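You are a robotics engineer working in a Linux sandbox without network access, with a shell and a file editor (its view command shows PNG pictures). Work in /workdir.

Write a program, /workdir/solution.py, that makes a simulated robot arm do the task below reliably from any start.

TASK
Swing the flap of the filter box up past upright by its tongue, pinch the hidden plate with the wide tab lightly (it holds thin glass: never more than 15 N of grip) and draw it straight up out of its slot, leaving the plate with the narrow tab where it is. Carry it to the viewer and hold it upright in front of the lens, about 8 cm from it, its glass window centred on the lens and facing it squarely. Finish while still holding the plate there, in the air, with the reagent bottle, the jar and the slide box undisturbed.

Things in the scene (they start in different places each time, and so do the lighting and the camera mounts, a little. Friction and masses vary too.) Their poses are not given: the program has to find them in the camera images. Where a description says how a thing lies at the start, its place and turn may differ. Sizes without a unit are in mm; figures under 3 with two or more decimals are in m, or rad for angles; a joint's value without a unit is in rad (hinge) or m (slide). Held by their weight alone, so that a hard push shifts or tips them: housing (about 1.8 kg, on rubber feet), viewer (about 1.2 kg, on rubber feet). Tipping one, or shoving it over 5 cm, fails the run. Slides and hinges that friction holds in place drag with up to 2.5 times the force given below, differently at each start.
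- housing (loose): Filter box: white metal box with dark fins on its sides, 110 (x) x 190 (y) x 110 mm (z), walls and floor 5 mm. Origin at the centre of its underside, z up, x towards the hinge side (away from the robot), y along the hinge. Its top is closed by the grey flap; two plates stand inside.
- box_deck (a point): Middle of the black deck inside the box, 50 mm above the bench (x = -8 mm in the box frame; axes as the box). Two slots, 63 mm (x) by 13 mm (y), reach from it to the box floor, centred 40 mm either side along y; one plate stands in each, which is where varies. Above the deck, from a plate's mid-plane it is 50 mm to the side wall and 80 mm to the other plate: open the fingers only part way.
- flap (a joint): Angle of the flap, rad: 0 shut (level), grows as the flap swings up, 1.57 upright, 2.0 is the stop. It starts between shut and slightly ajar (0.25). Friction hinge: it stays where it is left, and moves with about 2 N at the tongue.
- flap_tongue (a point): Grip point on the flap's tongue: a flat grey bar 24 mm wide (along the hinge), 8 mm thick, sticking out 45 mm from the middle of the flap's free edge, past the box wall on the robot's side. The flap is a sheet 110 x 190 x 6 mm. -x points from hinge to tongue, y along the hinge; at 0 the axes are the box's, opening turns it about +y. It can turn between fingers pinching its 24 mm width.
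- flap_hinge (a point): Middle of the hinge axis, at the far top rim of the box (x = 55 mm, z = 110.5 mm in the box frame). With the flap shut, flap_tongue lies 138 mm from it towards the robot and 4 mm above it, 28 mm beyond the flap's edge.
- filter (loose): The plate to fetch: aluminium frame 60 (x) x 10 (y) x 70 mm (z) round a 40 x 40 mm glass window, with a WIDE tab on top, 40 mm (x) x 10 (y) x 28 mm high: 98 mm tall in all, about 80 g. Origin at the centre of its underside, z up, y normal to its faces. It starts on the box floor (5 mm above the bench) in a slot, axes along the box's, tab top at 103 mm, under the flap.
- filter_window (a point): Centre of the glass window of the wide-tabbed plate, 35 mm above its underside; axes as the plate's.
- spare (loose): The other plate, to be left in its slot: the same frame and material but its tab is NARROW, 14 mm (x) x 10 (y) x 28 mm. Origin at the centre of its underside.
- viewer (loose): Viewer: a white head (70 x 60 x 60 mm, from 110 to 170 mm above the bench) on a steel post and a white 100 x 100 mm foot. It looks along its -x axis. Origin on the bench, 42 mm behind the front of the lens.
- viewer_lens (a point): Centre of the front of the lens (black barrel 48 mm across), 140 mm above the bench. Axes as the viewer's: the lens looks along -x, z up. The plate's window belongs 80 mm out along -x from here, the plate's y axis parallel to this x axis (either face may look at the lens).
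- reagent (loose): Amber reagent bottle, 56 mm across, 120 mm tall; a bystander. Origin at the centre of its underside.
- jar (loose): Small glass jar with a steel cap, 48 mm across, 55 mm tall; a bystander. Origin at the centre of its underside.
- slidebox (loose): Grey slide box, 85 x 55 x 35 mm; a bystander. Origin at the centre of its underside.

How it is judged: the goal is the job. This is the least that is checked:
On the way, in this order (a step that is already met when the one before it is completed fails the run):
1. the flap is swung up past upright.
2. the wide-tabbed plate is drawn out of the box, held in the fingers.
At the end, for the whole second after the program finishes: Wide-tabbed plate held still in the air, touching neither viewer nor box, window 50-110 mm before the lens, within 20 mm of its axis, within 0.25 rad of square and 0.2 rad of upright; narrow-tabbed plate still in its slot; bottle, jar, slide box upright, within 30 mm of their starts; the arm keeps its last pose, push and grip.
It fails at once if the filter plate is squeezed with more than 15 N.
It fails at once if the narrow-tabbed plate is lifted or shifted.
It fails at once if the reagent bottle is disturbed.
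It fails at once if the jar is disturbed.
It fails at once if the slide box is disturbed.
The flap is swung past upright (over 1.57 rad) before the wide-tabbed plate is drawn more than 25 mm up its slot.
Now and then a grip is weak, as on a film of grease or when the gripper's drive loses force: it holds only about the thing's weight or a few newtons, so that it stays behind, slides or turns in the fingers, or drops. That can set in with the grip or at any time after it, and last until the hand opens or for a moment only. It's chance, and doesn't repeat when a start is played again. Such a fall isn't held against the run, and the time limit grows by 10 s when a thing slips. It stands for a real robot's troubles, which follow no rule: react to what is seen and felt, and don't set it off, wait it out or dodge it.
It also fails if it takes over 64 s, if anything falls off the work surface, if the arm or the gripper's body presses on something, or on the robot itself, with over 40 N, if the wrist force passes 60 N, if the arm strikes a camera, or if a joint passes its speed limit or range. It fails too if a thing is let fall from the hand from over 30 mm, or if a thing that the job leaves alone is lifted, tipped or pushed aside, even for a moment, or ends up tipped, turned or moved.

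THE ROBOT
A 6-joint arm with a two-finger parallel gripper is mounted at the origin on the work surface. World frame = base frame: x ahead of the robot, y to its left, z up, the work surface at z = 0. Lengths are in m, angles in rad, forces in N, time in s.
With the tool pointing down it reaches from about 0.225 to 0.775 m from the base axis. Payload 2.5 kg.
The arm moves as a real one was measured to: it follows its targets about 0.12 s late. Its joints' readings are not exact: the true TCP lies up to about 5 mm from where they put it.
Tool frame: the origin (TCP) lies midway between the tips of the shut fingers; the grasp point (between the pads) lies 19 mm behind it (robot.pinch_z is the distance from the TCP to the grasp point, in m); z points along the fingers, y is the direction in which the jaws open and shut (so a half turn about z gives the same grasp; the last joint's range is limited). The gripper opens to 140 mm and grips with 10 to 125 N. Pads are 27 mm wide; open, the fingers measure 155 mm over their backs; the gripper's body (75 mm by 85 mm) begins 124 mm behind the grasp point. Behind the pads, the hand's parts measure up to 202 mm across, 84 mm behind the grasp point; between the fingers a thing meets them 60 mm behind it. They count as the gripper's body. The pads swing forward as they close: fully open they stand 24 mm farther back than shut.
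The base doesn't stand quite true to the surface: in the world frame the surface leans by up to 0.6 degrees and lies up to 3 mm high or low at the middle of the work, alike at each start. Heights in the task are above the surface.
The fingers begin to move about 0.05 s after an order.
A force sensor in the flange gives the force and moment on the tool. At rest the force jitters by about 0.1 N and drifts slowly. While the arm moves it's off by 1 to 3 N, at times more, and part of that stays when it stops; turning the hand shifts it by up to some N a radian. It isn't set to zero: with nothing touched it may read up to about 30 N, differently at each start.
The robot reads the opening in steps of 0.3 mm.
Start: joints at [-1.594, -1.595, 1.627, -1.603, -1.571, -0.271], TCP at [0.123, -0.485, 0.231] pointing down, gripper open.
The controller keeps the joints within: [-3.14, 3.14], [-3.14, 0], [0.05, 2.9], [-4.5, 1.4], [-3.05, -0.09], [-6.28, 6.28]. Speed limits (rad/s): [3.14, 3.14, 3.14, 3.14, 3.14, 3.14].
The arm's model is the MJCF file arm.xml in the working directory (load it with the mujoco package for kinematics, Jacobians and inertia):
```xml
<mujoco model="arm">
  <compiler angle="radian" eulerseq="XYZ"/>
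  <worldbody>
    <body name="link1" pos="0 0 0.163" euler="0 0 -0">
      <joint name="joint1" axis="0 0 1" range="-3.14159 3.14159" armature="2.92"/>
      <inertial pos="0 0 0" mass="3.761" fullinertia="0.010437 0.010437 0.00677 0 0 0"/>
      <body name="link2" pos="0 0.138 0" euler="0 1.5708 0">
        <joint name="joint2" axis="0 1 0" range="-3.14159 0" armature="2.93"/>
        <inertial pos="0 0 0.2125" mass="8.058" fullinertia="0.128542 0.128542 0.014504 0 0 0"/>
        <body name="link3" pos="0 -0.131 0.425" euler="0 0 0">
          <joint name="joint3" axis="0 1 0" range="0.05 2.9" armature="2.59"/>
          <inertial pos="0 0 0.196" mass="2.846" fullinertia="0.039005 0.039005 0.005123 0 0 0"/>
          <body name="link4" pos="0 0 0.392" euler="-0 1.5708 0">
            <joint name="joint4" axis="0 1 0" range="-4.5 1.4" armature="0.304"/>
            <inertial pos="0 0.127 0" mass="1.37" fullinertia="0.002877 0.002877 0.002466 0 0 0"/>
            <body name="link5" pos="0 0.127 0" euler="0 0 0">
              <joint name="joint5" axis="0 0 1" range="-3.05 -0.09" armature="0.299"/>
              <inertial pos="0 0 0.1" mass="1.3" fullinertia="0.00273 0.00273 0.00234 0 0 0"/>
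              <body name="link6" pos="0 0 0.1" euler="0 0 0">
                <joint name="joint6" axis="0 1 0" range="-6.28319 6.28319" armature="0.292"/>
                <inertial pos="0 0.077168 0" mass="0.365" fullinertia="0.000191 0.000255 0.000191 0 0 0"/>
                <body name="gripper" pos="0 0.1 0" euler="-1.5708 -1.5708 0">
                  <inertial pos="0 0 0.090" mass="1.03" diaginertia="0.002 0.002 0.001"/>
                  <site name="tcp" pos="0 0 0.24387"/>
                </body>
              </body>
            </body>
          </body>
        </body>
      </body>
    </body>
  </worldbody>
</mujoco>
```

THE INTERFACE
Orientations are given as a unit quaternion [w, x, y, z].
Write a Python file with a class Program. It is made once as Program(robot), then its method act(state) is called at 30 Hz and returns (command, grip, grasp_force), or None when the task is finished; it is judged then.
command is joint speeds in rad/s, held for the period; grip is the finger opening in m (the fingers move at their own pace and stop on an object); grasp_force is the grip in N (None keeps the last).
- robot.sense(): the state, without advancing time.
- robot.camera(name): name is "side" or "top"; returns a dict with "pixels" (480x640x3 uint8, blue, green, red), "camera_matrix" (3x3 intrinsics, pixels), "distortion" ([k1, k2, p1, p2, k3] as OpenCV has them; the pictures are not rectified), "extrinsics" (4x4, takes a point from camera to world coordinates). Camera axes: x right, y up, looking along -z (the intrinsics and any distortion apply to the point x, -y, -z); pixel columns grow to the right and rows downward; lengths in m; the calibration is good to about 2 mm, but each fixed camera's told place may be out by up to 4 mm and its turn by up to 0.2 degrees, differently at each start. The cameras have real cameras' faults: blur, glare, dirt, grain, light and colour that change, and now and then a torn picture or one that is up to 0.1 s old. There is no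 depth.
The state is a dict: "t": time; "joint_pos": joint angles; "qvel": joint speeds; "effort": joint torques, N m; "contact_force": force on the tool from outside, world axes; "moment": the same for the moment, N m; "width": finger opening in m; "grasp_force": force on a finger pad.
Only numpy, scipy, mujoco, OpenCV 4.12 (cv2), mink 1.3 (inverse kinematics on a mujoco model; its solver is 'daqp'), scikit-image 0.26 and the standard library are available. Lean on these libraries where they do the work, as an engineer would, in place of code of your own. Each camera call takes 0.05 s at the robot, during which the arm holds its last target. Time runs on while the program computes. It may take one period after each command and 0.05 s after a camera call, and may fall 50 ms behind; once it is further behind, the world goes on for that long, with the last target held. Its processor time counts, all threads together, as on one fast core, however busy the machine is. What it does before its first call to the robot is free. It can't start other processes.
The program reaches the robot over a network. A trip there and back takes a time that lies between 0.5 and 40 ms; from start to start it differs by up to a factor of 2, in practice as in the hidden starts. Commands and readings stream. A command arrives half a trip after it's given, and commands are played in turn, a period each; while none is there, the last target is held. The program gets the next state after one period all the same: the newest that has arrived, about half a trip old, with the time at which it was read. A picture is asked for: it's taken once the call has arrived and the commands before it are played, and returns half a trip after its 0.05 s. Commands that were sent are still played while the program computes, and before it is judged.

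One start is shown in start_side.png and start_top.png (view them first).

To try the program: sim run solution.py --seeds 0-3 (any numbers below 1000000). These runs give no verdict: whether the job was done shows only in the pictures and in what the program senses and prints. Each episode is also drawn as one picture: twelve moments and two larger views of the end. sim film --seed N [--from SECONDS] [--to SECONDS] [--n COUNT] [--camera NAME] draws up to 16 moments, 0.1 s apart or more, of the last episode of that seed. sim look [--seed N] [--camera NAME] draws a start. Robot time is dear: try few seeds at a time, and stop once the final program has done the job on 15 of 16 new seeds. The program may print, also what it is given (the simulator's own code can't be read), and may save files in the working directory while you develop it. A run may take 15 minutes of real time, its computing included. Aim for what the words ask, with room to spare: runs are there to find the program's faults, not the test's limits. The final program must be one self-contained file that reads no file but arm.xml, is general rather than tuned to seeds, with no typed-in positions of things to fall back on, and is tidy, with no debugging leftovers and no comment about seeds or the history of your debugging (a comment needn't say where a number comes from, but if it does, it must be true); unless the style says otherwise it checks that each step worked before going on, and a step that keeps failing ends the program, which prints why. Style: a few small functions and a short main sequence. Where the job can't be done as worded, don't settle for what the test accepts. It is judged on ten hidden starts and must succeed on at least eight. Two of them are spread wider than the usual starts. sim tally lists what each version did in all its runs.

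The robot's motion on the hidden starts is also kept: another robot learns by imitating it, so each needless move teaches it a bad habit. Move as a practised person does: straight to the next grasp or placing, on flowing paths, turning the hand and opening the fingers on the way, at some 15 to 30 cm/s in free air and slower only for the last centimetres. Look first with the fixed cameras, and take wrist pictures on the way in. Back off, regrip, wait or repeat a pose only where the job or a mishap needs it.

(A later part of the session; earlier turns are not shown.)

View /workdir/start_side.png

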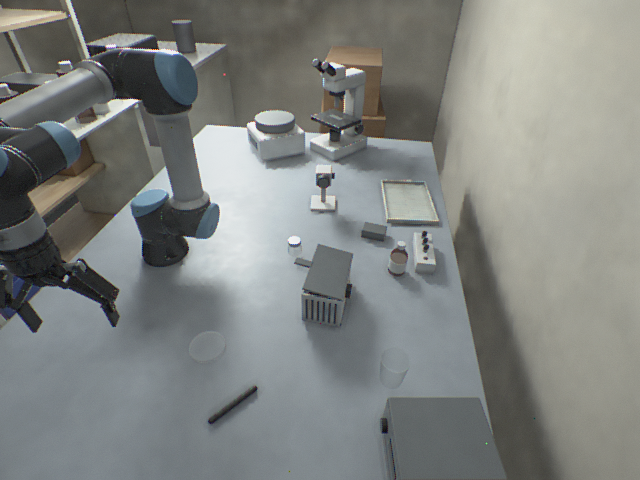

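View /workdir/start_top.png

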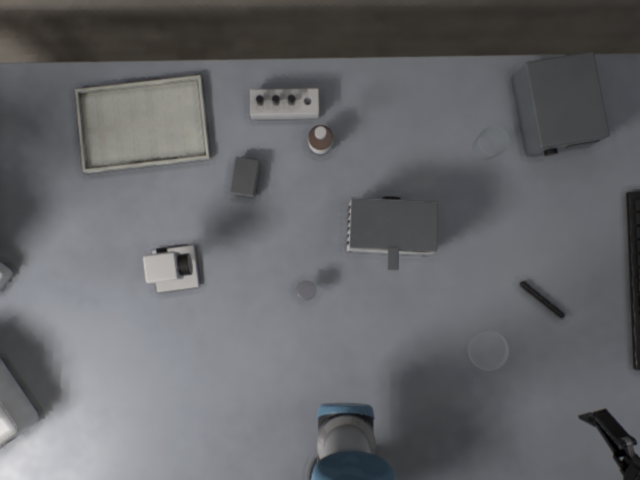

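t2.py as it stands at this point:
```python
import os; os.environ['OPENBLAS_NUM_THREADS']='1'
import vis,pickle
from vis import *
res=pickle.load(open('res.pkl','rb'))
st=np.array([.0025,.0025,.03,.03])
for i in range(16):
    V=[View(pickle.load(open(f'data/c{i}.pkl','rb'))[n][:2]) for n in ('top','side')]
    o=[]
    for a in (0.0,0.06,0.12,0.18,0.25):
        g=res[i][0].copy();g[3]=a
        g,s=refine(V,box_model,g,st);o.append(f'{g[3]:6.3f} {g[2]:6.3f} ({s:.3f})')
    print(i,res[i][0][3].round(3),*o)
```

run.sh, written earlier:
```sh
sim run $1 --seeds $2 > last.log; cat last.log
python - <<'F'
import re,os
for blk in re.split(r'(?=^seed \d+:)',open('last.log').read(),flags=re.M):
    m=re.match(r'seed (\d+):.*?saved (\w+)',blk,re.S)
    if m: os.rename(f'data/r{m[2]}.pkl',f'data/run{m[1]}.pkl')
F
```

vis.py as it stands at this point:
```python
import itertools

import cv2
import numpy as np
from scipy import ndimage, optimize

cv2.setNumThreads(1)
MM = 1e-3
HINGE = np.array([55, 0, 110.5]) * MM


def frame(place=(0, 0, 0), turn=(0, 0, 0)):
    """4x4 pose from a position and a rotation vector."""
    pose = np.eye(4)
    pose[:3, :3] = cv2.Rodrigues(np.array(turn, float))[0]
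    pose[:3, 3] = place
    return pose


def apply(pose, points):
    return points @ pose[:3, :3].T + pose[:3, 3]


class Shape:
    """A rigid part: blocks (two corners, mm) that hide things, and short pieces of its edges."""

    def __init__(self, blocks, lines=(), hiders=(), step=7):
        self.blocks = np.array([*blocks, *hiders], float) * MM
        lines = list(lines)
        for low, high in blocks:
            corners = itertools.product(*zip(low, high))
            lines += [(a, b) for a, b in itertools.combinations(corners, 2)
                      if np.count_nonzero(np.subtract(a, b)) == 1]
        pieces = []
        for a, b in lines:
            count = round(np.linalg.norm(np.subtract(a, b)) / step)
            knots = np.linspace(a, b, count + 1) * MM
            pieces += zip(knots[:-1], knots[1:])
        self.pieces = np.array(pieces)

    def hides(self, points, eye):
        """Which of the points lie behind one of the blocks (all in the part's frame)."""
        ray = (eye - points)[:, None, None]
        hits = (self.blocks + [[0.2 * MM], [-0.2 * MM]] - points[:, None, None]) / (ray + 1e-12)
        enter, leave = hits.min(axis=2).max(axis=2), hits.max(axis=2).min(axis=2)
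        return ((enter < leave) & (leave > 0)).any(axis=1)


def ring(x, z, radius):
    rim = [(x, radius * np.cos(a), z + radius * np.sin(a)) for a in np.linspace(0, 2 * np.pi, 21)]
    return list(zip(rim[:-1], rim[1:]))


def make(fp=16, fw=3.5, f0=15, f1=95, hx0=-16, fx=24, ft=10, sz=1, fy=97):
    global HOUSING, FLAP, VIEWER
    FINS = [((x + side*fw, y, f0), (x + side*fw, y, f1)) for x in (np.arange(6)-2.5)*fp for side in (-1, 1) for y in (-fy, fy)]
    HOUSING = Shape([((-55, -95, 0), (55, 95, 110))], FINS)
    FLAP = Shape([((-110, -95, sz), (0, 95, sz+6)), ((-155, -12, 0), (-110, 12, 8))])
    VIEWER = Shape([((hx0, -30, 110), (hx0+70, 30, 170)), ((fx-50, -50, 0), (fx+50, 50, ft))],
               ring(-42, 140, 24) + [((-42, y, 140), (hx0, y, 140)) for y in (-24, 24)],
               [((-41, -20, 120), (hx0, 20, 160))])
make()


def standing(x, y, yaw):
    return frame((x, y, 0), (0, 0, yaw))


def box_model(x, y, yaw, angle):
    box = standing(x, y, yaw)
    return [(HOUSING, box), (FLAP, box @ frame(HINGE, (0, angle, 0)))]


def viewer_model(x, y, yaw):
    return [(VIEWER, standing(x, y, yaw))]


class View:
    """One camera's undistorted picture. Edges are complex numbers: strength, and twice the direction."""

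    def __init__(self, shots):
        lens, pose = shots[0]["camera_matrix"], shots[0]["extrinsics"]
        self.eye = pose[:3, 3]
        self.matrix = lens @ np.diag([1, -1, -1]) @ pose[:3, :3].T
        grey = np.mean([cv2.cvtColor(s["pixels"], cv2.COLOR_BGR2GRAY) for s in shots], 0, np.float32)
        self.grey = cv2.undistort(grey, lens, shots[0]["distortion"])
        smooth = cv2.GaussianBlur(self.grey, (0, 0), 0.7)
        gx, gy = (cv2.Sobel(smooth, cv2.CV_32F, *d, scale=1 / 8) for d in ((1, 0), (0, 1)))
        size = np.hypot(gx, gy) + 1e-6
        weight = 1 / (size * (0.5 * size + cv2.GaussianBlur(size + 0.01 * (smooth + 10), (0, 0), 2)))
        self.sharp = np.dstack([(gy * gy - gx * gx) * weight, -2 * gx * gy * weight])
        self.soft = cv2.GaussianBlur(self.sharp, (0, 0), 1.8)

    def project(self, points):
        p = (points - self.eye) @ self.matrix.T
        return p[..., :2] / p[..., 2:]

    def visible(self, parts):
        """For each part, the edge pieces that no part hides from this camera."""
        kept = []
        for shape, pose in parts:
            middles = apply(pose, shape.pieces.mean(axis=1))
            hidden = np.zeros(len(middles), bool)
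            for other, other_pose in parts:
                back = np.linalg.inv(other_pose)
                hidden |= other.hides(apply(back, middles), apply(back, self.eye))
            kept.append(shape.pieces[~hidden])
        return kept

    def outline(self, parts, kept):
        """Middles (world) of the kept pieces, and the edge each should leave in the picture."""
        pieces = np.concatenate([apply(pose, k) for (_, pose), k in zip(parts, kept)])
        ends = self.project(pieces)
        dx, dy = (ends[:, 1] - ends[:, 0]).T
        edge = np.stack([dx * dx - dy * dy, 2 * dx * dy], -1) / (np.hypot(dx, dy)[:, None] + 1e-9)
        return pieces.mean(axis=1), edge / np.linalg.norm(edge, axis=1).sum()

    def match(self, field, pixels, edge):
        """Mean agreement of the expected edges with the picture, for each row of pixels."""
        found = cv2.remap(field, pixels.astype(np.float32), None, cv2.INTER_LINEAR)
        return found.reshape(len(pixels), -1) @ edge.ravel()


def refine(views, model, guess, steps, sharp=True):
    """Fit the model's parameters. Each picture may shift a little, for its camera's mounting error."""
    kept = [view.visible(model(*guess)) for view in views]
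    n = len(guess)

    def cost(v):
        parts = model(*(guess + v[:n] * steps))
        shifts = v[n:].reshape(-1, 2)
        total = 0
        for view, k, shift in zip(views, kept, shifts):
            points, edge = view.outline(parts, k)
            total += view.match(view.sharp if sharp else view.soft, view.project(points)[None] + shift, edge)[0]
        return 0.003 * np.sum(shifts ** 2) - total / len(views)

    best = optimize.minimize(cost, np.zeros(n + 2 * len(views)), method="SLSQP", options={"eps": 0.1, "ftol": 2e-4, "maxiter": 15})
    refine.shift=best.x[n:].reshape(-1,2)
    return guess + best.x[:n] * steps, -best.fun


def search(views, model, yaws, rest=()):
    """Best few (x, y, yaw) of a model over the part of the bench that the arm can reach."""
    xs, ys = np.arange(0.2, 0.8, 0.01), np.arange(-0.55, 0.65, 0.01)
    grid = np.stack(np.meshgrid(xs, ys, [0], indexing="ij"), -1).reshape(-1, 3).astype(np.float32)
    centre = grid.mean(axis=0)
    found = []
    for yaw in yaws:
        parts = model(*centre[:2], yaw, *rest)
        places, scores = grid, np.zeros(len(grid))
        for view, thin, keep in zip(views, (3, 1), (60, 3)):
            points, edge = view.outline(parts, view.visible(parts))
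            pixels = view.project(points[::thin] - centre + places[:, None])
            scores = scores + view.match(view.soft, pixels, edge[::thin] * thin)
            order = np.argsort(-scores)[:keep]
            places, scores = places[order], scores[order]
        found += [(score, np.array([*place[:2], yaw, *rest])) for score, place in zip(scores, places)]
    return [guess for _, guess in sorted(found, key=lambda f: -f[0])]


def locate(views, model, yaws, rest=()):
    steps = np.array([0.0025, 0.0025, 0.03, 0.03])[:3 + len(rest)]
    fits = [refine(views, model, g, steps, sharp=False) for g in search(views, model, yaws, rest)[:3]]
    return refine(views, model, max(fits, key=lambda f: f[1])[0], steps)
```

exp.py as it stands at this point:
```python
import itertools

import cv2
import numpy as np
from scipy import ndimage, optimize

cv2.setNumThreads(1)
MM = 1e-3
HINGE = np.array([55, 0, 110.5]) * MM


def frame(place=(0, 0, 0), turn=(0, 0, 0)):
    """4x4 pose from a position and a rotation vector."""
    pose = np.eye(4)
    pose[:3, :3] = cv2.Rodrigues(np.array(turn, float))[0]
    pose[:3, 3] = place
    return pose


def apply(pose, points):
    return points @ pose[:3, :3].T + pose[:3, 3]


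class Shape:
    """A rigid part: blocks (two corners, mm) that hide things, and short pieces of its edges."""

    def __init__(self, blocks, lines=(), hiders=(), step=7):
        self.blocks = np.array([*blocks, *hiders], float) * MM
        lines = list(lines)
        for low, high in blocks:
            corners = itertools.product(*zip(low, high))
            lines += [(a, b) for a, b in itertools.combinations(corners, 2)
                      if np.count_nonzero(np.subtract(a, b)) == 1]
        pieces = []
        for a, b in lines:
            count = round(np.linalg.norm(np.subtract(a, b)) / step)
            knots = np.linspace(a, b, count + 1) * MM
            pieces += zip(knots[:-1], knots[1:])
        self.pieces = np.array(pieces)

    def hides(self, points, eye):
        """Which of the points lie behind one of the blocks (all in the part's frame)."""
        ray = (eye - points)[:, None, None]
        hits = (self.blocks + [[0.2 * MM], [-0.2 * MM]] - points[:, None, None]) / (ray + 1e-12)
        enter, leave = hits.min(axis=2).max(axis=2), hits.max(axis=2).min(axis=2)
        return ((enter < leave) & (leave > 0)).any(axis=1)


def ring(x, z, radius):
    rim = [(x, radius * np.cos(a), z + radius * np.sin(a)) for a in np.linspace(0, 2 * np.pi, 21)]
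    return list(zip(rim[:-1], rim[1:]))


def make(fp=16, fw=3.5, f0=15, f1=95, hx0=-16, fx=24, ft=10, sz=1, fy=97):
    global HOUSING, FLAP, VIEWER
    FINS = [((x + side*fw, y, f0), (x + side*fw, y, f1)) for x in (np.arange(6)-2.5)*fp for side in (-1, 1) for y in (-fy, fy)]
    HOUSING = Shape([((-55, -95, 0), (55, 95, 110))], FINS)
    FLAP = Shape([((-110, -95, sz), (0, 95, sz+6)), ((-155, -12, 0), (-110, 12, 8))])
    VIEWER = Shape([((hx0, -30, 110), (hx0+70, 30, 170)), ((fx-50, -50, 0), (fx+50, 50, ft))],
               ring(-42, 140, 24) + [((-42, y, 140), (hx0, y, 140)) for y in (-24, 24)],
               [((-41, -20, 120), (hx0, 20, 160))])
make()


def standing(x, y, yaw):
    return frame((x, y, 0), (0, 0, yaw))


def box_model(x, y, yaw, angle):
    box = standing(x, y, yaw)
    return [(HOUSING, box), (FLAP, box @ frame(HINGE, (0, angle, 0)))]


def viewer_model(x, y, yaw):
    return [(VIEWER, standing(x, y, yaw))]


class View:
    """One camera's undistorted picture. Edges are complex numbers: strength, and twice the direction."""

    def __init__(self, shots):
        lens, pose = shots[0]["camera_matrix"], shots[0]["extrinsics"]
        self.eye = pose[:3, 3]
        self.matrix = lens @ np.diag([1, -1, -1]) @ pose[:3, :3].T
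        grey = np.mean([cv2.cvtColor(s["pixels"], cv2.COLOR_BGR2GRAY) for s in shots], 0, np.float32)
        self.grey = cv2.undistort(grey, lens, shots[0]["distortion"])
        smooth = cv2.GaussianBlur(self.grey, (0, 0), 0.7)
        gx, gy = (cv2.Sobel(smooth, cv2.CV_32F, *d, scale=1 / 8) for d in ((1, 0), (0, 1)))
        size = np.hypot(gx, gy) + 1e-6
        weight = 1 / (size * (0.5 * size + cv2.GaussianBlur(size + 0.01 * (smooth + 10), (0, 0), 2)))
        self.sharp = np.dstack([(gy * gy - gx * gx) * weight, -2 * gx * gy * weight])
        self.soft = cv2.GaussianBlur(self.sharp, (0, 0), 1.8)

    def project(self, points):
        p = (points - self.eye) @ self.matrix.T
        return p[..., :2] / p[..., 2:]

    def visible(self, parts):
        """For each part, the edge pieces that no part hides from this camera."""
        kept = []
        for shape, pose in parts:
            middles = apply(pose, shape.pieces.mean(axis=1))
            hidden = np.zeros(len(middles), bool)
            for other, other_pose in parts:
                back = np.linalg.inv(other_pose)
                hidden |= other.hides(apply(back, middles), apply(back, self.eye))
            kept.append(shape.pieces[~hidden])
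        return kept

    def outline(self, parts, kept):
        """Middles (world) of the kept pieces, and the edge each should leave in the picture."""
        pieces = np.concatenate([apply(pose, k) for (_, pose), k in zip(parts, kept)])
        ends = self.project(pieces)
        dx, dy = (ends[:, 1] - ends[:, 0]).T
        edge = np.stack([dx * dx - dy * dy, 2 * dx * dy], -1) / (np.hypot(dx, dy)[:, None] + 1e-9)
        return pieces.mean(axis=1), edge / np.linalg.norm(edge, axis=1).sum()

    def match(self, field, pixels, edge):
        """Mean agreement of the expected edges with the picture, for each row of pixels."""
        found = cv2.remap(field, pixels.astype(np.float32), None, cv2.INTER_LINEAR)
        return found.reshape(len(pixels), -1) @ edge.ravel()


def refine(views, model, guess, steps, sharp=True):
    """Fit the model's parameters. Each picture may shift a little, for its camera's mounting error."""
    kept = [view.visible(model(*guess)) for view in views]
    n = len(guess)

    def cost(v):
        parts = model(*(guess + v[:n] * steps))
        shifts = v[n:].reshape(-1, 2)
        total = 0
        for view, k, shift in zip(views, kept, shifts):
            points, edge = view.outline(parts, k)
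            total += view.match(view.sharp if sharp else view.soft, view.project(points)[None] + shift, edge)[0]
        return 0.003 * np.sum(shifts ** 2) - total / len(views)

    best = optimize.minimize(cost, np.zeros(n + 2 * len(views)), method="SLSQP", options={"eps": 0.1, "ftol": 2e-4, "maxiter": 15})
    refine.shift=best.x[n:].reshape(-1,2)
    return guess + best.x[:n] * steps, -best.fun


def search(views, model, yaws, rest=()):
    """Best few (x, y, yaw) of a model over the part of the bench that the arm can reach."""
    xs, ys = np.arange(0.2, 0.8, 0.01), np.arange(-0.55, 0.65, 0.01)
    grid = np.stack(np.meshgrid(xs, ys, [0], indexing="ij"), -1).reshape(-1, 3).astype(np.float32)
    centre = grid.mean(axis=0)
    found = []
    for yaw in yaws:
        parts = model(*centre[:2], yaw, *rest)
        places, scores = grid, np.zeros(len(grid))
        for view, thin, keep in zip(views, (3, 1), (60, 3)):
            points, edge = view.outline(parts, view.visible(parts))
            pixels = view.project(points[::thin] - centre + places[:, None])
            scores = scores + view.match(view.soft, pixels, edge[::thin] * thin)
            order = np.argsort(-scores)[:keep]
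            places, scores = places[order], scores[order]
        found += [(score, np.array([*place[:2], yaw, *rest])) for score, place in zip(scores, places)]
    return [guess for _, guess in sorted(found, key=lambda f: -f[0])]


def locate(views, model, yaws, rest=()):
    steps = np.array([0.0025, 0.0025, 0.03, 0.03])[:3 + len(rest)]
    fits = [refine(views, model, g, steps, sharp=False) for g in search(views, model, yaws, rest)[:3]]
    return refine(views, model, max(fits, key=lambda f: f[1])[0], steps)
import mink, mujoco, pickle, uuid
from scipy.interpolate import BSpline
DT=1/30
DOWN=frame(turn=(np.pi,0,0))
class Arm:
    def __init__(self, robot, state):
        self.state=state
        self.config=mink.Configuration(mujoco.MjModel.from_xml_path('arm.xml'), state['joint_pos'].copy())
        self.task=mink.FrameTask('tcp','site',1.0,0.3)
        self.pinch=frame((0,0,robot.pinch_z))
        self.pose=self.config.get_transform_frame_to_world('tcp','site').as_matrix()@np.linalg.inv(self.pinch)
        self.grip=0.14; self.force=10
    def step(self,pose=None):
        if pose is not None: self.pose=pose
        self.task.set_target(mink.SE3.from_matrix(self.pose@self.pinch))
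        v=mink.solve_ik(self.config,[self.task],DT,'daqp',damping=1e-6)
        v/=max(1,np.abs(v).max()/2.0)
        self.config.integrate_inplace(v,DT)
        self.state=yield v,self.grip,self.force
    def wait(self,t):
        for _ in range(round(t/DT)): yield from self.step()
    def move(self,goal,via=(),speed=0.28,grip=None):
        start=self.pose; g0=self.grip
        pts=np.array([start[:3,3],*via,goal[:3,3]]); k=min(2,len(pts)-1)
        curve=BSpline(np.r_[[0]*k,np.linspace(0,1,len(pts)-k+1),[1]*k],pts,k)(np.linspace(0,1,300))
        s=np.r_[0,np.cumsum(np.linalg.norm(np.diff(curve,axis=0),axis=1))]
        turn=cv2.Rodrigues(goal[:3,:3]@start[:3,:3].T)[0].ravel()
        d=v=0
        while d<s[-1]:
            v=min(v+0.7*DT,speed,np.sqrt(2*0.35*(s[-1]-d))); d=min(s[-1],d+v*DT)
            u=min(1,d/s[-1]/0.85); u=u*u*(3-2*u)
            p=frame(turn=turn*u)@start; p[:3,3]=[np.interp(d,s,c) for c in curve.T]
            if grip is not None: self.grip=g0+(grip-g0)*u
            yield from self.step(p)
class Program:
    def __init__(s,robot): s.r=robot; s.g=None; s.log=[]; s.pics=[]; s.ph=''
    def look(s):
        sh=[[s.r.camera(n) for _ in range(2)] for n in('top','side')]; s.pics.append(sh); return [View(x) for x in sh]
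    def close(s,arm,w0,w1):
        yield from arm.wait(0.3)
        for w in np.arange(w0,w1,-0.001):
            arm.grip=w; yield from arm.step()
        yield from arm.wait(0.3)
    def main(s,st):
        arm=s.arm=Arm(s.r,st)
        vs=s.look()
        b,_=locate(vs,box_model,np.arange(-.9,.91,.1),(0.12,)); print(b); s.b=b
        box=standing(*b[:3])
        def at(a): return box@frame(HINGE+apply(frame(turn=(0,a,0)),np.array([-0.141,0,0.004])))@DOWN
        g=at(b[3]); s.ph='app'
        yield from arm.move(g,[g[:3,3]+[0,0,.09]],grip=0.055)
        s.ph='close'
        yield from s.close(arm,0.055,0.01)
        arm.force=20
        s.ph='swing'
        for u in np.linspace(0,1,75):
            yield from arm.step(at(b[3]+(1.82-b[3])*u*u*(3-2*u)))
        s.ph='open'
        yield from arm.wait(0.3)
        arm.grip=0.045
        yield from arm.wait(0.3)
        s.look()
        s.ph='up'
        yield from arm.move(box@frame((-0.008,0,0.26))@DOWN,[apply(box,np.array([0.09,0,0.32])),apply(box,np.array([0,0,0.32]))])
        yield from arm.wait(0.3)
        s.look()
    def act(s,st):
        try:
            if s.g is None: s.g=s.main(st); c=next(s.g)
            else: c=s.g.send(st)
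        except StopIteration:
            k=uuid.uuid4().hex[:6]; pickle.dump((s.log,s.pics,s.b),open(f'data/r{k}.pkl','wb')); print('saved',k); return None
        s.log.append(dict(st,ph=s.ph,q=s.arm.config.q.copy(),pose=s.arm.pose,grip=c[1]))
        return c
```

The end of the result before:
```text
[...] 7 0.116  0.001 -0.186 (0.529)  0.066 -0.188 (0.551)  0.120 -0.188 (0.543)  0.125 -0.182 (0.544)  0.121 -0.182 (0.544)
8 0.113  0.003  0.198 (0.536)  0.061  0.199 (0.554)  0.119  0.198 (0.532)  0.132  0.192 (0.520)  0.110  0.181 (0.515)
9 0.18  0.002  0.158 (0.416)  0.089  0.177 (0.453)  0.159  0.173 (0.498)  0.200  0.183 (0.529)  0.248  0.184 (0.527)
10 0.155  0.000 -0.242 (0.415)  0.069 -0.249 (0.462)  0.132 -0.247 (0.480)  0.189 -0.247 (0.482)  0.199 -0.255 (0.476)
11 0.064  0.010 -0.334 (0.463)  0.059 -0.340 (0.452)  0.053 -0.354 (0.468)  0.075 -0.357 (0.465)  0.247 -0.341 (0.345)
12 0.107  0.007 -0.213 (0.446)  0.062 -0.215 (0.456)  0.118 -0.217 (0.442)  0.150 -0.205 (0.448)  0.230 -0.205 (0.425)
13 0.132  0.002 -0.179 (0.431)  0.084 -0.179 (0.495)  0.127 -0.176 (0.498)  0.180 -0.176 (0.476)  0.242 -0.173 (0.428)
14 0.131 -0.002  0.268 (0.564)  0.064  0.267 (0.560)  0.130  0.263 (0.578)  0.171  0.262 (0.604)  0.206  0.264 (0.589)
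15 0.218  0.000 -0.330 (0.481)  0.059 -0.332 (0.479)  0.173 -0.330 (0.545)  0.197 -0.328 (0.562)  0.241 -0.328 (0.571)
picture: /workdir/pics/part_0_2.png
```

```bash
cd /workdir; python - <<'E'
s=open('vis.py').read()
s=s.replace('return 0.003 * np.sum(shifts ** 2) - total / len(views)','return 0.15 * np.sum(shifts ** 2) - 50 * total / len(views)')
s=s.replace('"eps": 0.1, "ftol": 2e-4, "maxiter": 15','"eps": 0.1, "ftol": 0.01, "maxiter": 15').replace('-best.fun','-best.fun / 50')
open('vis.py','w').write(s)
E
sed -i 's/\.03,\.03\]/.03,.06]/' t2.py; python t2.py
```

View /workdir/pics/part_0_2.png

```text
0 0.071  0.005 -0.345 (0.516)  0.005 -0.345 (0.514)  0.007 -0.346 (0.513)  0.007 -0.345 (0.515)  0.003 -0.345 (0.511)
1 0.133  0.012  0.323 (0.463)  0.166  0.303 (0.503)  0.176  0.303 (0.508)  0.170  0.301 (0.509)  0.225  0.313 (0.506)
2 0.135  0.125 -0.280 (0.522)  0.125 -0.280 (0.525)  0.134 -0.278 (0.526)  0.131 -0.281 (0.525)  0.130 -0.279 (0.525)
3 0.139  0.015  0.075 (0.473)  0.112  0.069 (0.490)  0.130  0.065 (0.497)  0.153  0.063 (0.498)  0.157  0.058 (0.492)
4 0.153 -0.004 -0.310 (0.512)  0.181 -0.299 (0.554)  0.184 -0.300 (0.553)  0.176 -0.301 (0.552)  0.182 -0.298 (0.550)
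5 0.223 -0.005 -0.175 (0.437)  0.098 -0.176 (0.438)  0.264 -0.151 (0.552)  0.270 -0.153 (0.554)  0.273 -0.142 (0.569)
6 0.158  0.053 -0.076 (0.496)  0.051 -0.074 (0.507)  0.205 -0.092 (0.539)  0.211 -0.091 (0.538)  0.226 -0.092 (0.537)
7 0.116  0.007 -0.184 (0.531)  0.082 -0.187 (0.552)  0.079 -0.186 (0.552)  0.071 -0.191 (0.554)  0.083 -0.187 (0.553)
8 0.113  0.033  0.203 (0.541)  0.063  0.199 (0.554)  0.056  0.203 (0.544)  0.025  0.207 (0.554)  0.031  0.210 (0.548)
9 0.18  0.229  0.185 (0.532)  0.220  0.185 (0.523)  0.219  0.186 (0.532)  0.218  0.188 (0.533)  0.214  0.186 (0.531)
10 0.155 -0.056 -0.249 (0.451)  0.156 -0.251 (0.487)  0.153 -0.250 (0.485)  0.159 -0.252 (0.484)  0.155 -0.251 (0.483)
11 0.064  0.035 -0.355 (0.464)  0.042 -0.328 (0.517)  0.032 -0.327 (0.514)  0.043 -0.326 (0.517)  0.048 -0.326 (0.515)
12 0.107  0.062 -0.212 (0.455)  0.056 -0.213 (0.455)  0.062 -0.210 (0.451)  0.079 -0.208 (0.455)  0.085 -0.202 (0.457)
13 0.132  0.068 -0.181 (0.454)  0.117 -0.178 (0.498)  0.091 -0.174 (0.497)  0.117 -0.180 (0.496)  0.119 -0.176 (0.476)
14 0.131 -0.021  0.269 (0.563)  0.149  0.265 (0.588)  0.143  0.263 (0.582)  0.148  0.263 (0.600)  0.169  0.260 (0.602)
15 0.218  0.008 -0.331 (0.488) -0.003 -0.328 (0.489)  0.227 -0.329 (0.571)  0.223 -0.327 (0.569)  0.220 -0.332 (0.569)
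```

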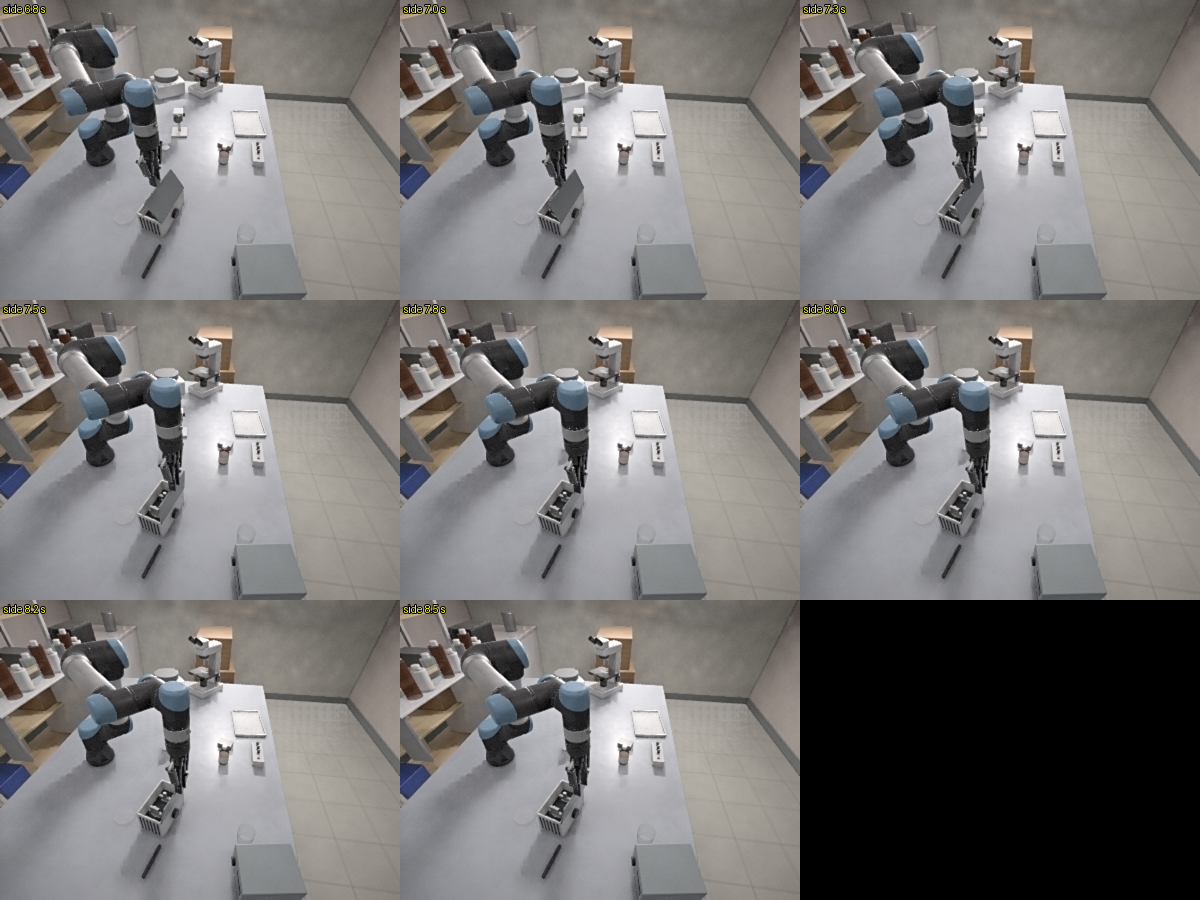

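```bash
cd /workdir; cat > solution.py <<'E'
"""Open the filter box, draw the wide-tabbed plate and hold it before the viewer's lens.

Things are found by fitting edge models of them to the fixed cameras' pictures. Motions are
generators that yield one command per control period. Hand poses are those of the grasp point.
"""
import itertools

import cv2
import mink
import mujoco
import numpy as np
from scipy import optimize

cv2.setNumThreads(1)

DT = 1 / 30
MM = 1e-3
UP = np.array([0.0, 0.0, 1.0])
TRIES = 4

HINGE = np.array([55, 0, 110.5]) * MM  # box frame
TONGUE_GRIP = np.array([-142, 0, 4]) * MM  # flap frame
TONGUE_WIDTH = 24 * MM
FLAP_GOAL, FLAP_ENOUGH = 1.85, 1.68
TAB_GRIP = np.array([0, 0, 84]) * MM  # plate frame
WINDOW = np.array([0, 0, 35]) * MM  # plate frame
PLATE_THICKNESS = 10 * MM
WINDOW_GOAL = np.array([-42 - 80, 0, 140]) * MM  # viewer frame
CARRY_HEIGHT = 245 * MM  # keeps the plate's underside 40 mm above the bottle
TONGUE_FORCE, PLATE_FORCE = 12.0, 10.0
FINGER_ROOM = 28 * MM  # how much wider than a thing the fingers open for it
LEVER = 0.3  # wrist moment per unit of side force at the pads


class Failure(Exception):
    """A step that cannot be completed."""


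# ---------------------------------------------------------------- geometry

def frame(place=(0, 0, 0), turn=(0, 0, 0)):
    """4x4 pose from a position and a rotation vector."""
    pose = np.eye(4)
    pose[:3, :3] = cv2.Rodrigues(np.array(turn, float))[0]
    pose[:3, 3] = place
    return pose


def apply(pose, points):
    return points @ pose[:3, :3].T + pose[:3, 3]


def standing(x, y, yaw):
    return frame((x, y, 0), (0, 0, yaw))


def slot(side):
    """Pose, in the box frame, of a plate standing in the slot on the given side (+1 or -1)."""
    return frame(np.array([-8, 40 * side, 5]) * MM)


def ease(u):
    u = np.clip(u, 0, 1)
    return u * u * (3 - 2 * u)


def rounded(corners, radius):
    """Points along a polyline with rounded corners, and the distance along it to each."""
    points = [corners[0]]
    u = np.linspace(0, 1, 20)[:, None]
    for before, corner, after in zip(corners, corners[1:], corners[2:]):
        ends = []
        for other, is_end in ((before, before is corners[0]), (after, after is corners[-1])):
            share = min(radius / (np.linalg.norm(other - corner) + 1e-9), 0.9 if is_end else 0.5)
            ends.append(corner + (other - corner) * share)
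        points += list((1 - u) ** 2 * ends[0] + 2 * u * (1 - u) * corner + u ** 2 * ends[1])
    points = np.array([*points, corners[-1]])
    return points, np.r_[0, np.cumsum(np.linalg.norm(np.diff(points, axis=0), axis=1))]


DOWN = frame(turn=(np.pi, 0, 0))  # hand pointing down, jaws along y


# ---------------------------------------------------------------- models of the things (mm)

def loop(*corners):
    return list(zip(corners, corners[1:] + corners[:1]))


def block_edges(low, high):
    pairs = itertools.combinations(itertools.product(*zip(low, high)), 2)
    return [(a, b) for a, b in pairs if np.count_nonzero(np.subtract(a, b)) == 1]


class Shape:
    """A rigid part: short pieces of its edges, and the solid blocks that hide what is behind."""

    def __init__(self, blocks=(), lines=(), solids=(), step=7):
        self.solids = np.array([*blocks, *solids], float) * MM
        pieces = []
        for a, b in itertools.chain(lines, *(block_edges(*block) for block in blocks)):
            knots = np.linspace(a, b, round(np.linalg.norm(np.subtract(a, b)) / step) + 1) * MM
            pieces += zip(knots[:-1], knots[1:])
        self.pieces = np.array(pieces).reshape(-1, 2, 3)

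    def hides(self, points, eye):
        """Which of the points the part hides from the eye (all in the part's frame)."""
        ray = (eye - points)[:, None, None] + 1e-12
        hits = (self.solids + [[0.2 * MM], [-0.2 * MM]] - points[:, None, None]) / ray
        enter, leave = hits.min(axis=2).max(axis=2), hits.max(axis=2).min(axis=2)
        return ((enter < leave) & (leave > 0)).any(axis=1)


def plate_shape(tab):
    """A plate whose tab reaches the given distance to either side."""
    tops = [(-30, -tab, 70), (-tab, tab, 98), (tab, 30, 70)]
    lines = [line for a, b, z in tops for line in loop((a, -5, z), (b, -5, z), (b, 5, z), (a, 5, z))]
    for y in (-5, 5):
        lines += loop((-20, y, 15), (20, y, 15), (20, y, 55), (-20, y, 55)) + [((-30, y, 0), (30, y, 0))]
        for s in (-1, 1):
            lines += [((30 * s, y, 0), (30 * s, y, 70)), ((tab * s, y, 70), (tab * s, y, 98))]
    return Shape(lines=lines, solids=[((-30, -5, 0), (30, 5, 70)), ((-tab, -5, 70), (tab, 5, 98))], step=4)


# The fins, the barrel's length and the places of the viewer's head and foot are measured in pictures.
FINS = [((x + dx, y, 15), (x + dx, y, 95)) for x in range(-40, 41, 16) for dx in (-3.5, 3.5) for y in (-97, 97)]
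WALLS = [((-55, -95, 0), (-50, 95, 110)), ((50, -95, 0), (55, 95, 110)), ((-55, -95, 0), (55, -90, 110)),
         ((-55, 90, 0), (55, 95, 110)), ((-55, -95, 0), (55, 95, 50))]
LENS_RIM = loop(*[(-42, 24 * np.cos(a), 140 + 24 * np.sin(a)) for a in np.arange(20) * np.pi / 10])
HOUSING = Shape(lines=block_edges((-55, -95, 0), (55, 95, 110)) + FINS, solids=WALLS)
HOUSING_SCREEN = Shape(solids=WALLS)
FLAP = Shape([((-110, -95, 1), (0, 95, 7)), ((-155, -12, 0), (-110, 12, 8))])
FLAP_SCREEN = Shape(solids=FLAP.solids / MM)
VIEWER = Shape([((-16, -30, 110), (54, 30, 170)), ((-26, -50, 0), (74, 50, 10))],
               LENS_RIM + [((-42, y, 140), (-16, y, 140)) for y in (-24, 24)],
               [((-41, -20, 120), (-16, 20, 160))])
FILTER, SPARE = plate_shape(20), plate_shape(7)
HAND_SCREEN = Shape(solids=[((-14, -14, -50), (14, 14, 19)), ((-38, -62, -220), (38, 62, -50))])


def flap_frame(box, angle):
    return box @ frame(HINGE, (0, angle, 0))


def box_model(x, y, yaw, angle):
    box = standing(x, y, yaw)
    return [(HOUSING, box), (FLAP, flap_frame(box, angle))]


def viewer_model(x, y, yaw):
    return [(VIEWER, standing(x, y, yaw))]


# ---------------------------------------------------------------- vision

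class View:
    """One camera's undistorted picture as a field of edges: strength times (cos, sin) of twice the direction."""

    def __init__(self, shots):
        lens, pose = shots[0]["camera_matrix"], shots[0]["extrinsics"]
        self.eye = pose[:3, 3]
        self.matrix = lens @ np.diag([1, -1, -1]) @ pose[:3, :3].T
        grey = np.mean([cv2.cvtColor(s["pixels"], cv2.COLOR_BGR2GRAY) for s in shots], 0, np.float32)
        self.grey = cv2.GaussianBlur(cv2.undistort(grey, lens, shots[0]["distortion"]), (0, 0), 0.7)
        gx, gy = (cv2.Sobel(self.grey, cv2.CV_32F, *d, scale=1 / 8) for d in ((1, 0), (0, 1)))
        size = np.hypot(gx, gy) + 1e-6
        contrast = 0.5 * size + cv2.GaussianBlur(size + 0.01 * (self.grey + 10), (0, 0), 2)
        self.sharp = np.dstack([gy * gy - gx * gx, -2 * gx * gy]) / (size * contrast)[..., None]
        self.soft = cv2.GaussianBlur(self.sharp, (0, 0), 1.8)

    def project(self, points):
        p = (points - self.eye) @ self.matrix.T
        return p[..., :2] / p[..., 2:]

    def visible(self, parts):
        """For each (shape, pose), the edge pieces that no part hides from this camera."""
        kept = []
        for shape, pose in parts:
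            middles = apply(pose, shape.pieces.mean(axis=1))
            hidden = np.zeros(len(middles), bool)
            for other, other_pose in parts:
                back = np.linalg.inv(other_pose)
                hidden |= other.hides(apply(back, middles), apply(back, self.eye))
            kept.append(shape.pieces[~hidden])
        return kept

    def outline(self, parts, kept):
        """World middles of the kept pieces, and the edge that each should leave in the picture."""
        pieces = np.concatenate([apply(pose, k) for (_, pose), k in zip(parts, kept)])
        ends = self.project(pieces)
        dx, dy = (ends[:, 1] - ends[:, 0]).T
        length = np.hypot(dx, dy) + 1e-9
        edges = np.stack([dx * dx - dy * dy, 2 * dx * dy], -1) / (length * length.sum())[:, None]
        return pieces.mean(axis=1), edges


def agreement(field, pixels, edges):
    """How well the expected edges agree with an edge field, for each row of pixel positions."""
    if not len(edges):
        return np.zeros(len(pixels))
    found = cv2.remap(field, pixels.astype(np.float32), None, cv2.INTER_LINEAR)
    return found.reshape(len(pixels), -1) @ edges.ravel()


def score(views, parts):
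    """Rough agreement of posed parts with the pictures."""
    outlines = [view.outline(parts, view.visible(parts)) for view in views]
    return np.mean([agreement(view.soft, view.project(points)[None], edges)[0]
                    for view, (points, edges) in zip(views, outlines)])


def refine(views, model, guess, steps, sharp=True):
    """Fit a model's parameters; returns (score, parameters). A step moves the model by about a pixel.

    Each picture may also shift a little, which takes up its camera's mounting error.
    """
    kept = [view.visible(model(*guess)) for view in views]
    n, scale = len(guess), 50

    def cost(v):
        parts, shifts = model(*(guess + v[:n] * steps)), v[n:].reshape(-1, 2)
        total = 0
        for view, k, shift in zip(views, kept, shifts):
            points, edges = view.outline(parts, k)
            total += agreement(view.sharp if sharp else view.soft, view.project(points)[None] + shift, edges)[0]
        return scale * (0.003 * np.sum(shifts ** 2) - total / len(views))

    best = optimize.minimize(cost, np.zeros(n + 2 * len(views)), method="SLSQP",
                             options={"eps": 0.1, "ftol": 0.02, "maxiter": 12})
    return -best.fun / scale, guess + best.x[:n] * steps


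def best_of(fits):
    return max(fits, key=lambda fit: fit[0])


def search(views, model, yaws, rest=()):
    """Likely (x, y, yaw, *rest) of a model on the bench in front of the robot, best first."""
    grid = np.mgrid[0.2:0.8:0.01, -0.55:0.65:0.01, 0:1].reshape(3, -1).T
    centre = grid.mean(axis=0)
    found = []
    for yaw in yaws:
        parts = model(*centre[:2], yaw, *rest)
        places, scores = grid, np.zeros(len(grid))
        for view, thin, keep in zip(views, (3, 1), (60, 2)):
            points, edges = view.outline(parts, view.visible(parts))
            rays = ((places - centre) @ view.matrix.T).astype(np.float32).T[:, :, None] \
                + ((points[::thin] - view.eye) @ view.matrix.T).astype(np.float32).T[:, None]
            scores = scores + thin * agreement(view.soft, cv2.merge(list(rays[:2] / rays[2])), edges[::thin])
            order = np.argsort(-scores)[:keep]
            places, scores = places[order], scores[order]
        found += [(s, np.array([*place[:2], yaw, *rest])) for s, place in zip(scores, places)]
    return [guess for _, guess in sorted(found, key=lambda f: -f[0])]


POSE_STEPS = np.array([0.0025, 0.0025, 0.03])
BOX_STEPS = np.array([*POSE_STEPS, 0.05])


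def find_box(views):
    """(score, (x, y, yaw, flap angle)) of the nearly shut box."""
    guesses = search(views, box_model, np.arange(-1, 1.01, 0.1), rest=(0.12,))[:3]
    _, rough = best_of(refine(views, box_model, g, BOX_STEPS, sharp=False) for g in guesses)
    return best_of(refine(views, box_model, np.r_[rough[:3], angle], BOX_STEPS) for angle in (0.06, 0.2))


def find_viewer(views):
    """(score, (x, y, yaw)) of the viewer, which looks roughly towards the robot's right."""
    guesses = search(views, viewer_model, np.pi / 2 + np.arange(-1.2, 1.21, 0.15))[:3]
    _, rough = best_of(refine(views, viewer_model, g, POSE_STEPS, sharp=False) for g in guesses)
    return refine(views, viewer_model, rough, POSE_STEPS)


def find_flap(views, place, angles):
    """(x, y, yaw, flap angle) of a box known to be near `place`, with its flap near one of the angles."""
    angle = max(angles, key=lambda a: score(views, [(HOUSING_SCREEN, standing(*place)), box_model(*place, a)[1]]))
    _, rough = refine(views, box_model, np.r_[place, angle], BOX_STEPS, sharp=False)
    return refine(views, box_model, rough, BOX_STEPS)[1]


def wide_tab_evidence(views, box, angle, hand):
    """Positive if the wide tab stands in the box's +y slot, negative if in the other."""
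    screens = [(HOUSING_SCREEN, box), (FLAP_SCREEN, flap_frame(box, angle)), (HAND_SCREEN, hand)]
    evidence = 0
    for side in (1, -1):
        for shape, sign in ((FILTER, side), (SPARE, -side)):
            for view in views:
                parts = [(shape, box @ slot(side)), *screens]
                points, edges = view.outline(parts, view.visible(parts))
                shifts = np.mgrid[-2:2.1:0.5, -2:2.1:0.5].reshape(2, -1).T[:, None]
                evidence += sign * agreement(view.sharp, view.project(points) + shifts, edges).max()
    return evidence


def find_held_plate(views, hand):
    """(score, pose) of the plate between the pads, where it may have slid and turned in its own plane."""
    def model(x, z, tilt):
        return [(FILTER, hand @ DOWN @ frame((x, 0, z), (0, tilt, 0)) @ frame(-TAB_GRIP)), (HAND_SCREEN, hand)]

    fit, place = refine(views, model, np.zeros(3), np.array([0.003, 0.004, 0.08]))
    return fit, model(*place)[0][1]


# ---------------------------------------------------------------- motion

class Arm:
    """Streams hand poses and finger orders to the robot."""

    def __init__(self, robot, state):
        self.state = state
        self.config = mink.Configuration(mujoco.MjModel.from_xml_path("arm.xml"), np.array(state["joint_pos"]))
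        self.task = mink.FrameTask("tcp", "site", position_cost=1.0, orientation_cost=0.3)
        self.limits = [mink.ConfigurationLimit(self.config.model)]
        self.to_tcp = frame((0, 0, robot.pinch_z))
        self.pose = self.config.get_transform_frame_to_world("tcp", "site").as_matrix() @ np.linalg.inv(self.to_tcp)
        self.grip, self.force = state["width"], PLATE_FORCE

    def step(self, pose):
        self.pose = pose
        self.task.set_target(mink.SE3.from_matrix(pose @ self.to_tcp))
        speeds = mink.solve_ik(self.config, [self.task], DT, "daqp", damping=1e-5, limits=self.limits)
        speeds /= max(1, np.abs(speeds).max() / 2.0)
        self.config.integrate_inplace(speeds, DT)
        self.state = yield speeds, self.grip, self.force

    def wait(self, seconds):
        for _ in range(round(seconds / DT)):
            yield from self.step(self.pose)

    def move(self, goal, via=(), radius=0.05, grip=None, slow_start=0.0, abort=lambda: False):
        """Flow past the via points to the goal pose; brakes and returns False once abort() holds."""
        start, start_grip = self.pose, self.grip
        points, along = rounded([start[:3, 3], *via, goal[:3, 3]], radius)
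        turn = cv2.Rodrigues(goal[:3, :3] @ start[:3, :3].T)[0].ravel()
        length = max(along[-1], 0.15 * np.linalg.norm(turn), 1e-4)
        done, speed, end, completed = 0.0, 0.0, length, True
        while done < end:
            if completed and abort():
                end, completed = min(end, done + speed ** 2 / 4), False
            braking = 0.35 if completed else 2.0
            speed = min(speed + 0.7 * DT, 0.12 if done < slow_start else 0.28, np.sqrt(2 * braking * (end - done)))
            done = min(end, done + speed * DT)
            blend = ease(done / length / 0.85)
            pose = frame(turn=turn * blend) @ start
            pose[:3, 3] = [np.interp(done / length * along[-1], along, c) for c in points.T]
            if grip is not None:
                self.grip = start_grip + (grip - start_grip) * blend
            yield from self.step(pose)
        return completed

    def side_force(self, rest):
        """Force along the jaws since the state `rest`, from the moment, which is the steadier reading."""
        return -(self.state["moment"] - rest["moment"]) @ self.pose[:3, 0] / LEVER

    def holds(self, thickness):
        return abs(self.state["width"] - thickness) < 4 * MM

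    def pinch(self, thickness, force):
        """Close on a thing, centring the hand on it when one pad touches first.

        Returns the state felt just before the touch, or None if nothing is firmly held.
        """
        self.force = force
        for _ in range(4):
            self.grip -= 1.2 * MM
            yield from self.step(self.pose)
        rest = self.state
        while self.grip > thickness - 6 * MM and abs(self.side_force(rest)) < 0.6:
            self.grip -= 1.2 * MM
            yield from self.step(self.pose)
        gap = self.state["width"] - thickness
        if gap > 1 * MM and abs(self.side_force(rest)) >= 0.6:
            start, shift = self.pose, np.sign(self.side_force(rest)) * gap / 2
            for u in np.linspace(0, 1, 7)[1:]:
                self.grip = thickness + gap * (1 - ease(2 * u - 1))
                yield from self.step(start @ frame((0, shift * ease(2 * u), 0)))
        for _ in range(15):
            self.grip = max(0, self.grip - 2.5 * MM)
            yield from self.step(self.pose)
            if self.state["grasp_force"] > 0.7 * force and self.grip < thickness - 8 * MM:
                self.grip = 0
                return rest if self.holds(thickness) else None
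        return None

    def release(self, thickness):
        self.grip = thickness + FINGER_ROOM
        yield from self.wait(0.2)


# ---------------------------------------------------------------- the job

def look(robot, shots=2):
    return [View([robot.camera(name) for _ in range(shots)]) for name in ("top", "side")]


def survey(robot):
    """(x, y, yaw, flap angle) of the box and (x, y, yaw) of the viewer."""
    for _ in range(TRIES):
        views = look(robot)
        (box_score, box), (viewer_score, viewer) = find_box(views), find_viewer(views)
        if min(box_score, viewer_score) > 0.33:
            return box, viewer
    raise Failure("the box and the viewer are not both recognised in the pictures")


def tongue_grasp(box, angle, outward=0.0):
    point = apply(flap_frame(box, angle), TONGUE_GRIP - [outward, 0, 0])
    return frame(point - box[:3, 3]) @ box @ DOWN


def swing(arm, box, angle, rest):
    """Lead the tongue round the hinge, giving way to sideways and radial force, while it stays in the fingers."""
    sideways = (arm.pose[:3, 3] - box[:3, 3]) @ box[:3, 1]
    outward = 0.0
    for u in np.linspace(0, 1, round((0.6 + 0.8 * (FLAP_GOAL - angle)) / DT))[1:]:
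        now = angle + (FLAP_GOAL - angle) * ease(u)
        radial = (arm.state["contact_force"] - rest["contact_force"]) @ -flap_frame(box, now)[:3, 0]
        outward += 1.0 * MM * DT * (radial - np.clip(radial, -2, 2))
        sideways -= 0.8 * MM * DT * arm.side_force(rest)
        yield from arm.step(tongue_grasp(box @ frame((0, sideways, 0)), now, outward))
        if not arm.holds(TONGUE_WIDTH):
            break
    yield from arm.wait(0.15)
    return sideways


def open_flap(robot, arm, seen):
    """Swing the flap open. Returns the box's pose as the hand feels it, and the last look with its fit."""
    box, angle = standing(*seen[:3]), seen[3]
    for _ in range(TRIES):
        grasp = tongue_grasp(box, angle)
        rise = min(0.1, np.linalg.norm(grasp[:3, 3] - arm.pose[:3, 3]) / 2)
        yield from arm.move(grasp, [grasp[:3, 3] + rise * UP], radius=0.08, grip=TONGUE_WIDTH + FINGER_ROOM)
        rest = yield from arm.pinch(TONGUE_WIDTH, TONGUE_FORCE)
        if rest is not None:
            box = box @ frame((0, (yield from swing(arm, box, angle, rest)), 0))
        yield from arm.release(TONGUE_WIDTH)
        views = look(robot)
        now = find_flap(views, seen[:3], np.arange(angle - 0.1, 2.0, 0.1))
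        if np.linalg.norm(now[:2] - seen[:2]) > 8 * MM:
            box = standing(*now[:3])
        seen, angle = now, now[3]
        if angle > FLAP_ENOUGH:
            return box, views, seen
        print(f"the flap stands at only {angle:.2f} rad: taking the tongue again")
    raise Failure("the flap does not open")


def job(robot, arm):
    seen, viewer = survey(robot)
    box, views, seen = yield from open_flap(robot, arm, seen)
    evidence = wide_tab_evidence(views, standing(*seen[:3]), seen[3], arm.pose)
    print(seen, evidence)
    grasp = box @ slot(np.sign(evidence)) @ frame(TAB_GRIP) @ DOWN
    above = grasp[:3, 3] + 0.125 * UP
    yield from arm.move(grasp, [apply(box, np.array([0.04, 0, 0.26])), above], grip=PLATE_THICKNESS + FINGER_ROOM)
    rest = yield from arm.pinch(PLATE_THICKNESS, PLATE_FORCE)
    goal = standing(*viewer) @ frame(WINDOW_GOAL, (0, 0, -np.pi / 2)) @ frame(TAB_GRIP - WINDOW) @ DOWN
    via = [np.r_[p[:2, 3], CARRY_HEIGHT] for p in (arm.pose, goal)]
    yield from arm.move(goal, via, slow_start=0.04)
    yield from arm.wait(0.2)
    views = look(robot)
    fit, plate = find_held_plate(views[1:], arm.pose)
    print(fit, apply(np.linalg.inv(standing(*viewer)) @ plate, WINDOW), plate[:3, 2])


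class Program:
    def __init__(self, robot):
        self.robot, self.steps = robot, None

    def act(self, state):
        try:
            if self.steps is None:
                self.arm = Arm(self.robot, state)
                self.steps = job(self.robot, self.arm)
                return next(self.steps)
            return self.steps.send(state)
        except StopIteration:
            return None
        except Failure as failure:
            print(f"Giving up: {failure}")
            return None
E
cat > wrap.py <<'E'

import pickle, uuid
_P = Program; _look = look; _survey = survey
PICS = []; INFO = {}
def look(robot, shots=2):
    sh = [[robot.camera(n) for _ in range(shots)] for n in ("top", "side")]
    PICS.append(sh); INFO.setdefault('hand', []).append(INFO['prog'].steps.gi_frame.f_locals['arm'].pose)
    return [View(s) for s in sh]
def survey(robot):
    r = _survey(robot); INFO['b'], INFO['v'] = r; return r
class Program(_P):
    log = []
    def act(self, st):
        INFO['prog'] = self
        c = super().act(st)
        if c is None:
            k = uuid.uuid4().hex[:6]; INFO.pop('prog')
            pickle.dump((self.log, PICS, INFO.get('b'), INFO), open(f'data/r{k}.pkl', 'wb')); print('saved', k)
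        else:
            g = self.steps; n = []
            while g is not None: n.append(g.__name__); a = g.gi_frame.f_locals.get('self'); g = g.gi_yieldfrom
            self.log.append(dict(st, ph=n[-2], pose=a.pose, grip=c[1]))
        return c
E
cat solution.py wrap.py > exp.py; bash run.sh exp.py 1-3
```

```text
seed 1: ran (18.95 s, 1.79 s of it while the program computed)
  peaks (forces smoothed over 0.04 s; joint_speed as a share of its limit): {'wrist_N': 5.89, 'joint_speed': 0.36}
  printed:
    the flap stands at only 0.05 rad: taking the tongue again
    [ 0.62697917 -0.19409967  0.31118175  1.81734491] -0.926928072924082
    0.4860755873701967 [-0.122      -0.00035182  0.13659368] [ 0.02884327 -0.00228199  0.99958134]
    saved 31319e
seed 2: stopped at 7.52 s: the force at the wrist passed 60 N (7.52 s, 1.37 s of it while the program computed)
  peaks (forces smoothed over 0.04 s; joint_speed as a share of its limit): {'wrist_N': 60.1, 'joint_speed': 0.25}
  printed:
    the flap stands at only -0.08 rad: taking the tongue again
seed 3: ran (14.48 s, 1.29 s of it while the program computed)
  peaks (forces smoothed over 0.04 s; joint_speed as a share of its limit): {'wrist_N': 7.74, 'joint_speed': 0.27}
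  printed:
    [ 0.50122647 -0.21993832  0.05566908  1.76678217] -0.7270585631110345
    0.5238762724110011 [-0.122      -0.00134342  0.13832379] [-8.00468972e-03 -8.65861007e-04  9.99967587e-01]
    saved 915ba3
seed 1 drawn, picture: /workdir/pics/film_21_1.png
seed 2 drawn, picture: /workdir/pics/film_21_2.png
seed 3 drawn, picture: /workdir/pics/film_21_3.png
3 run
```

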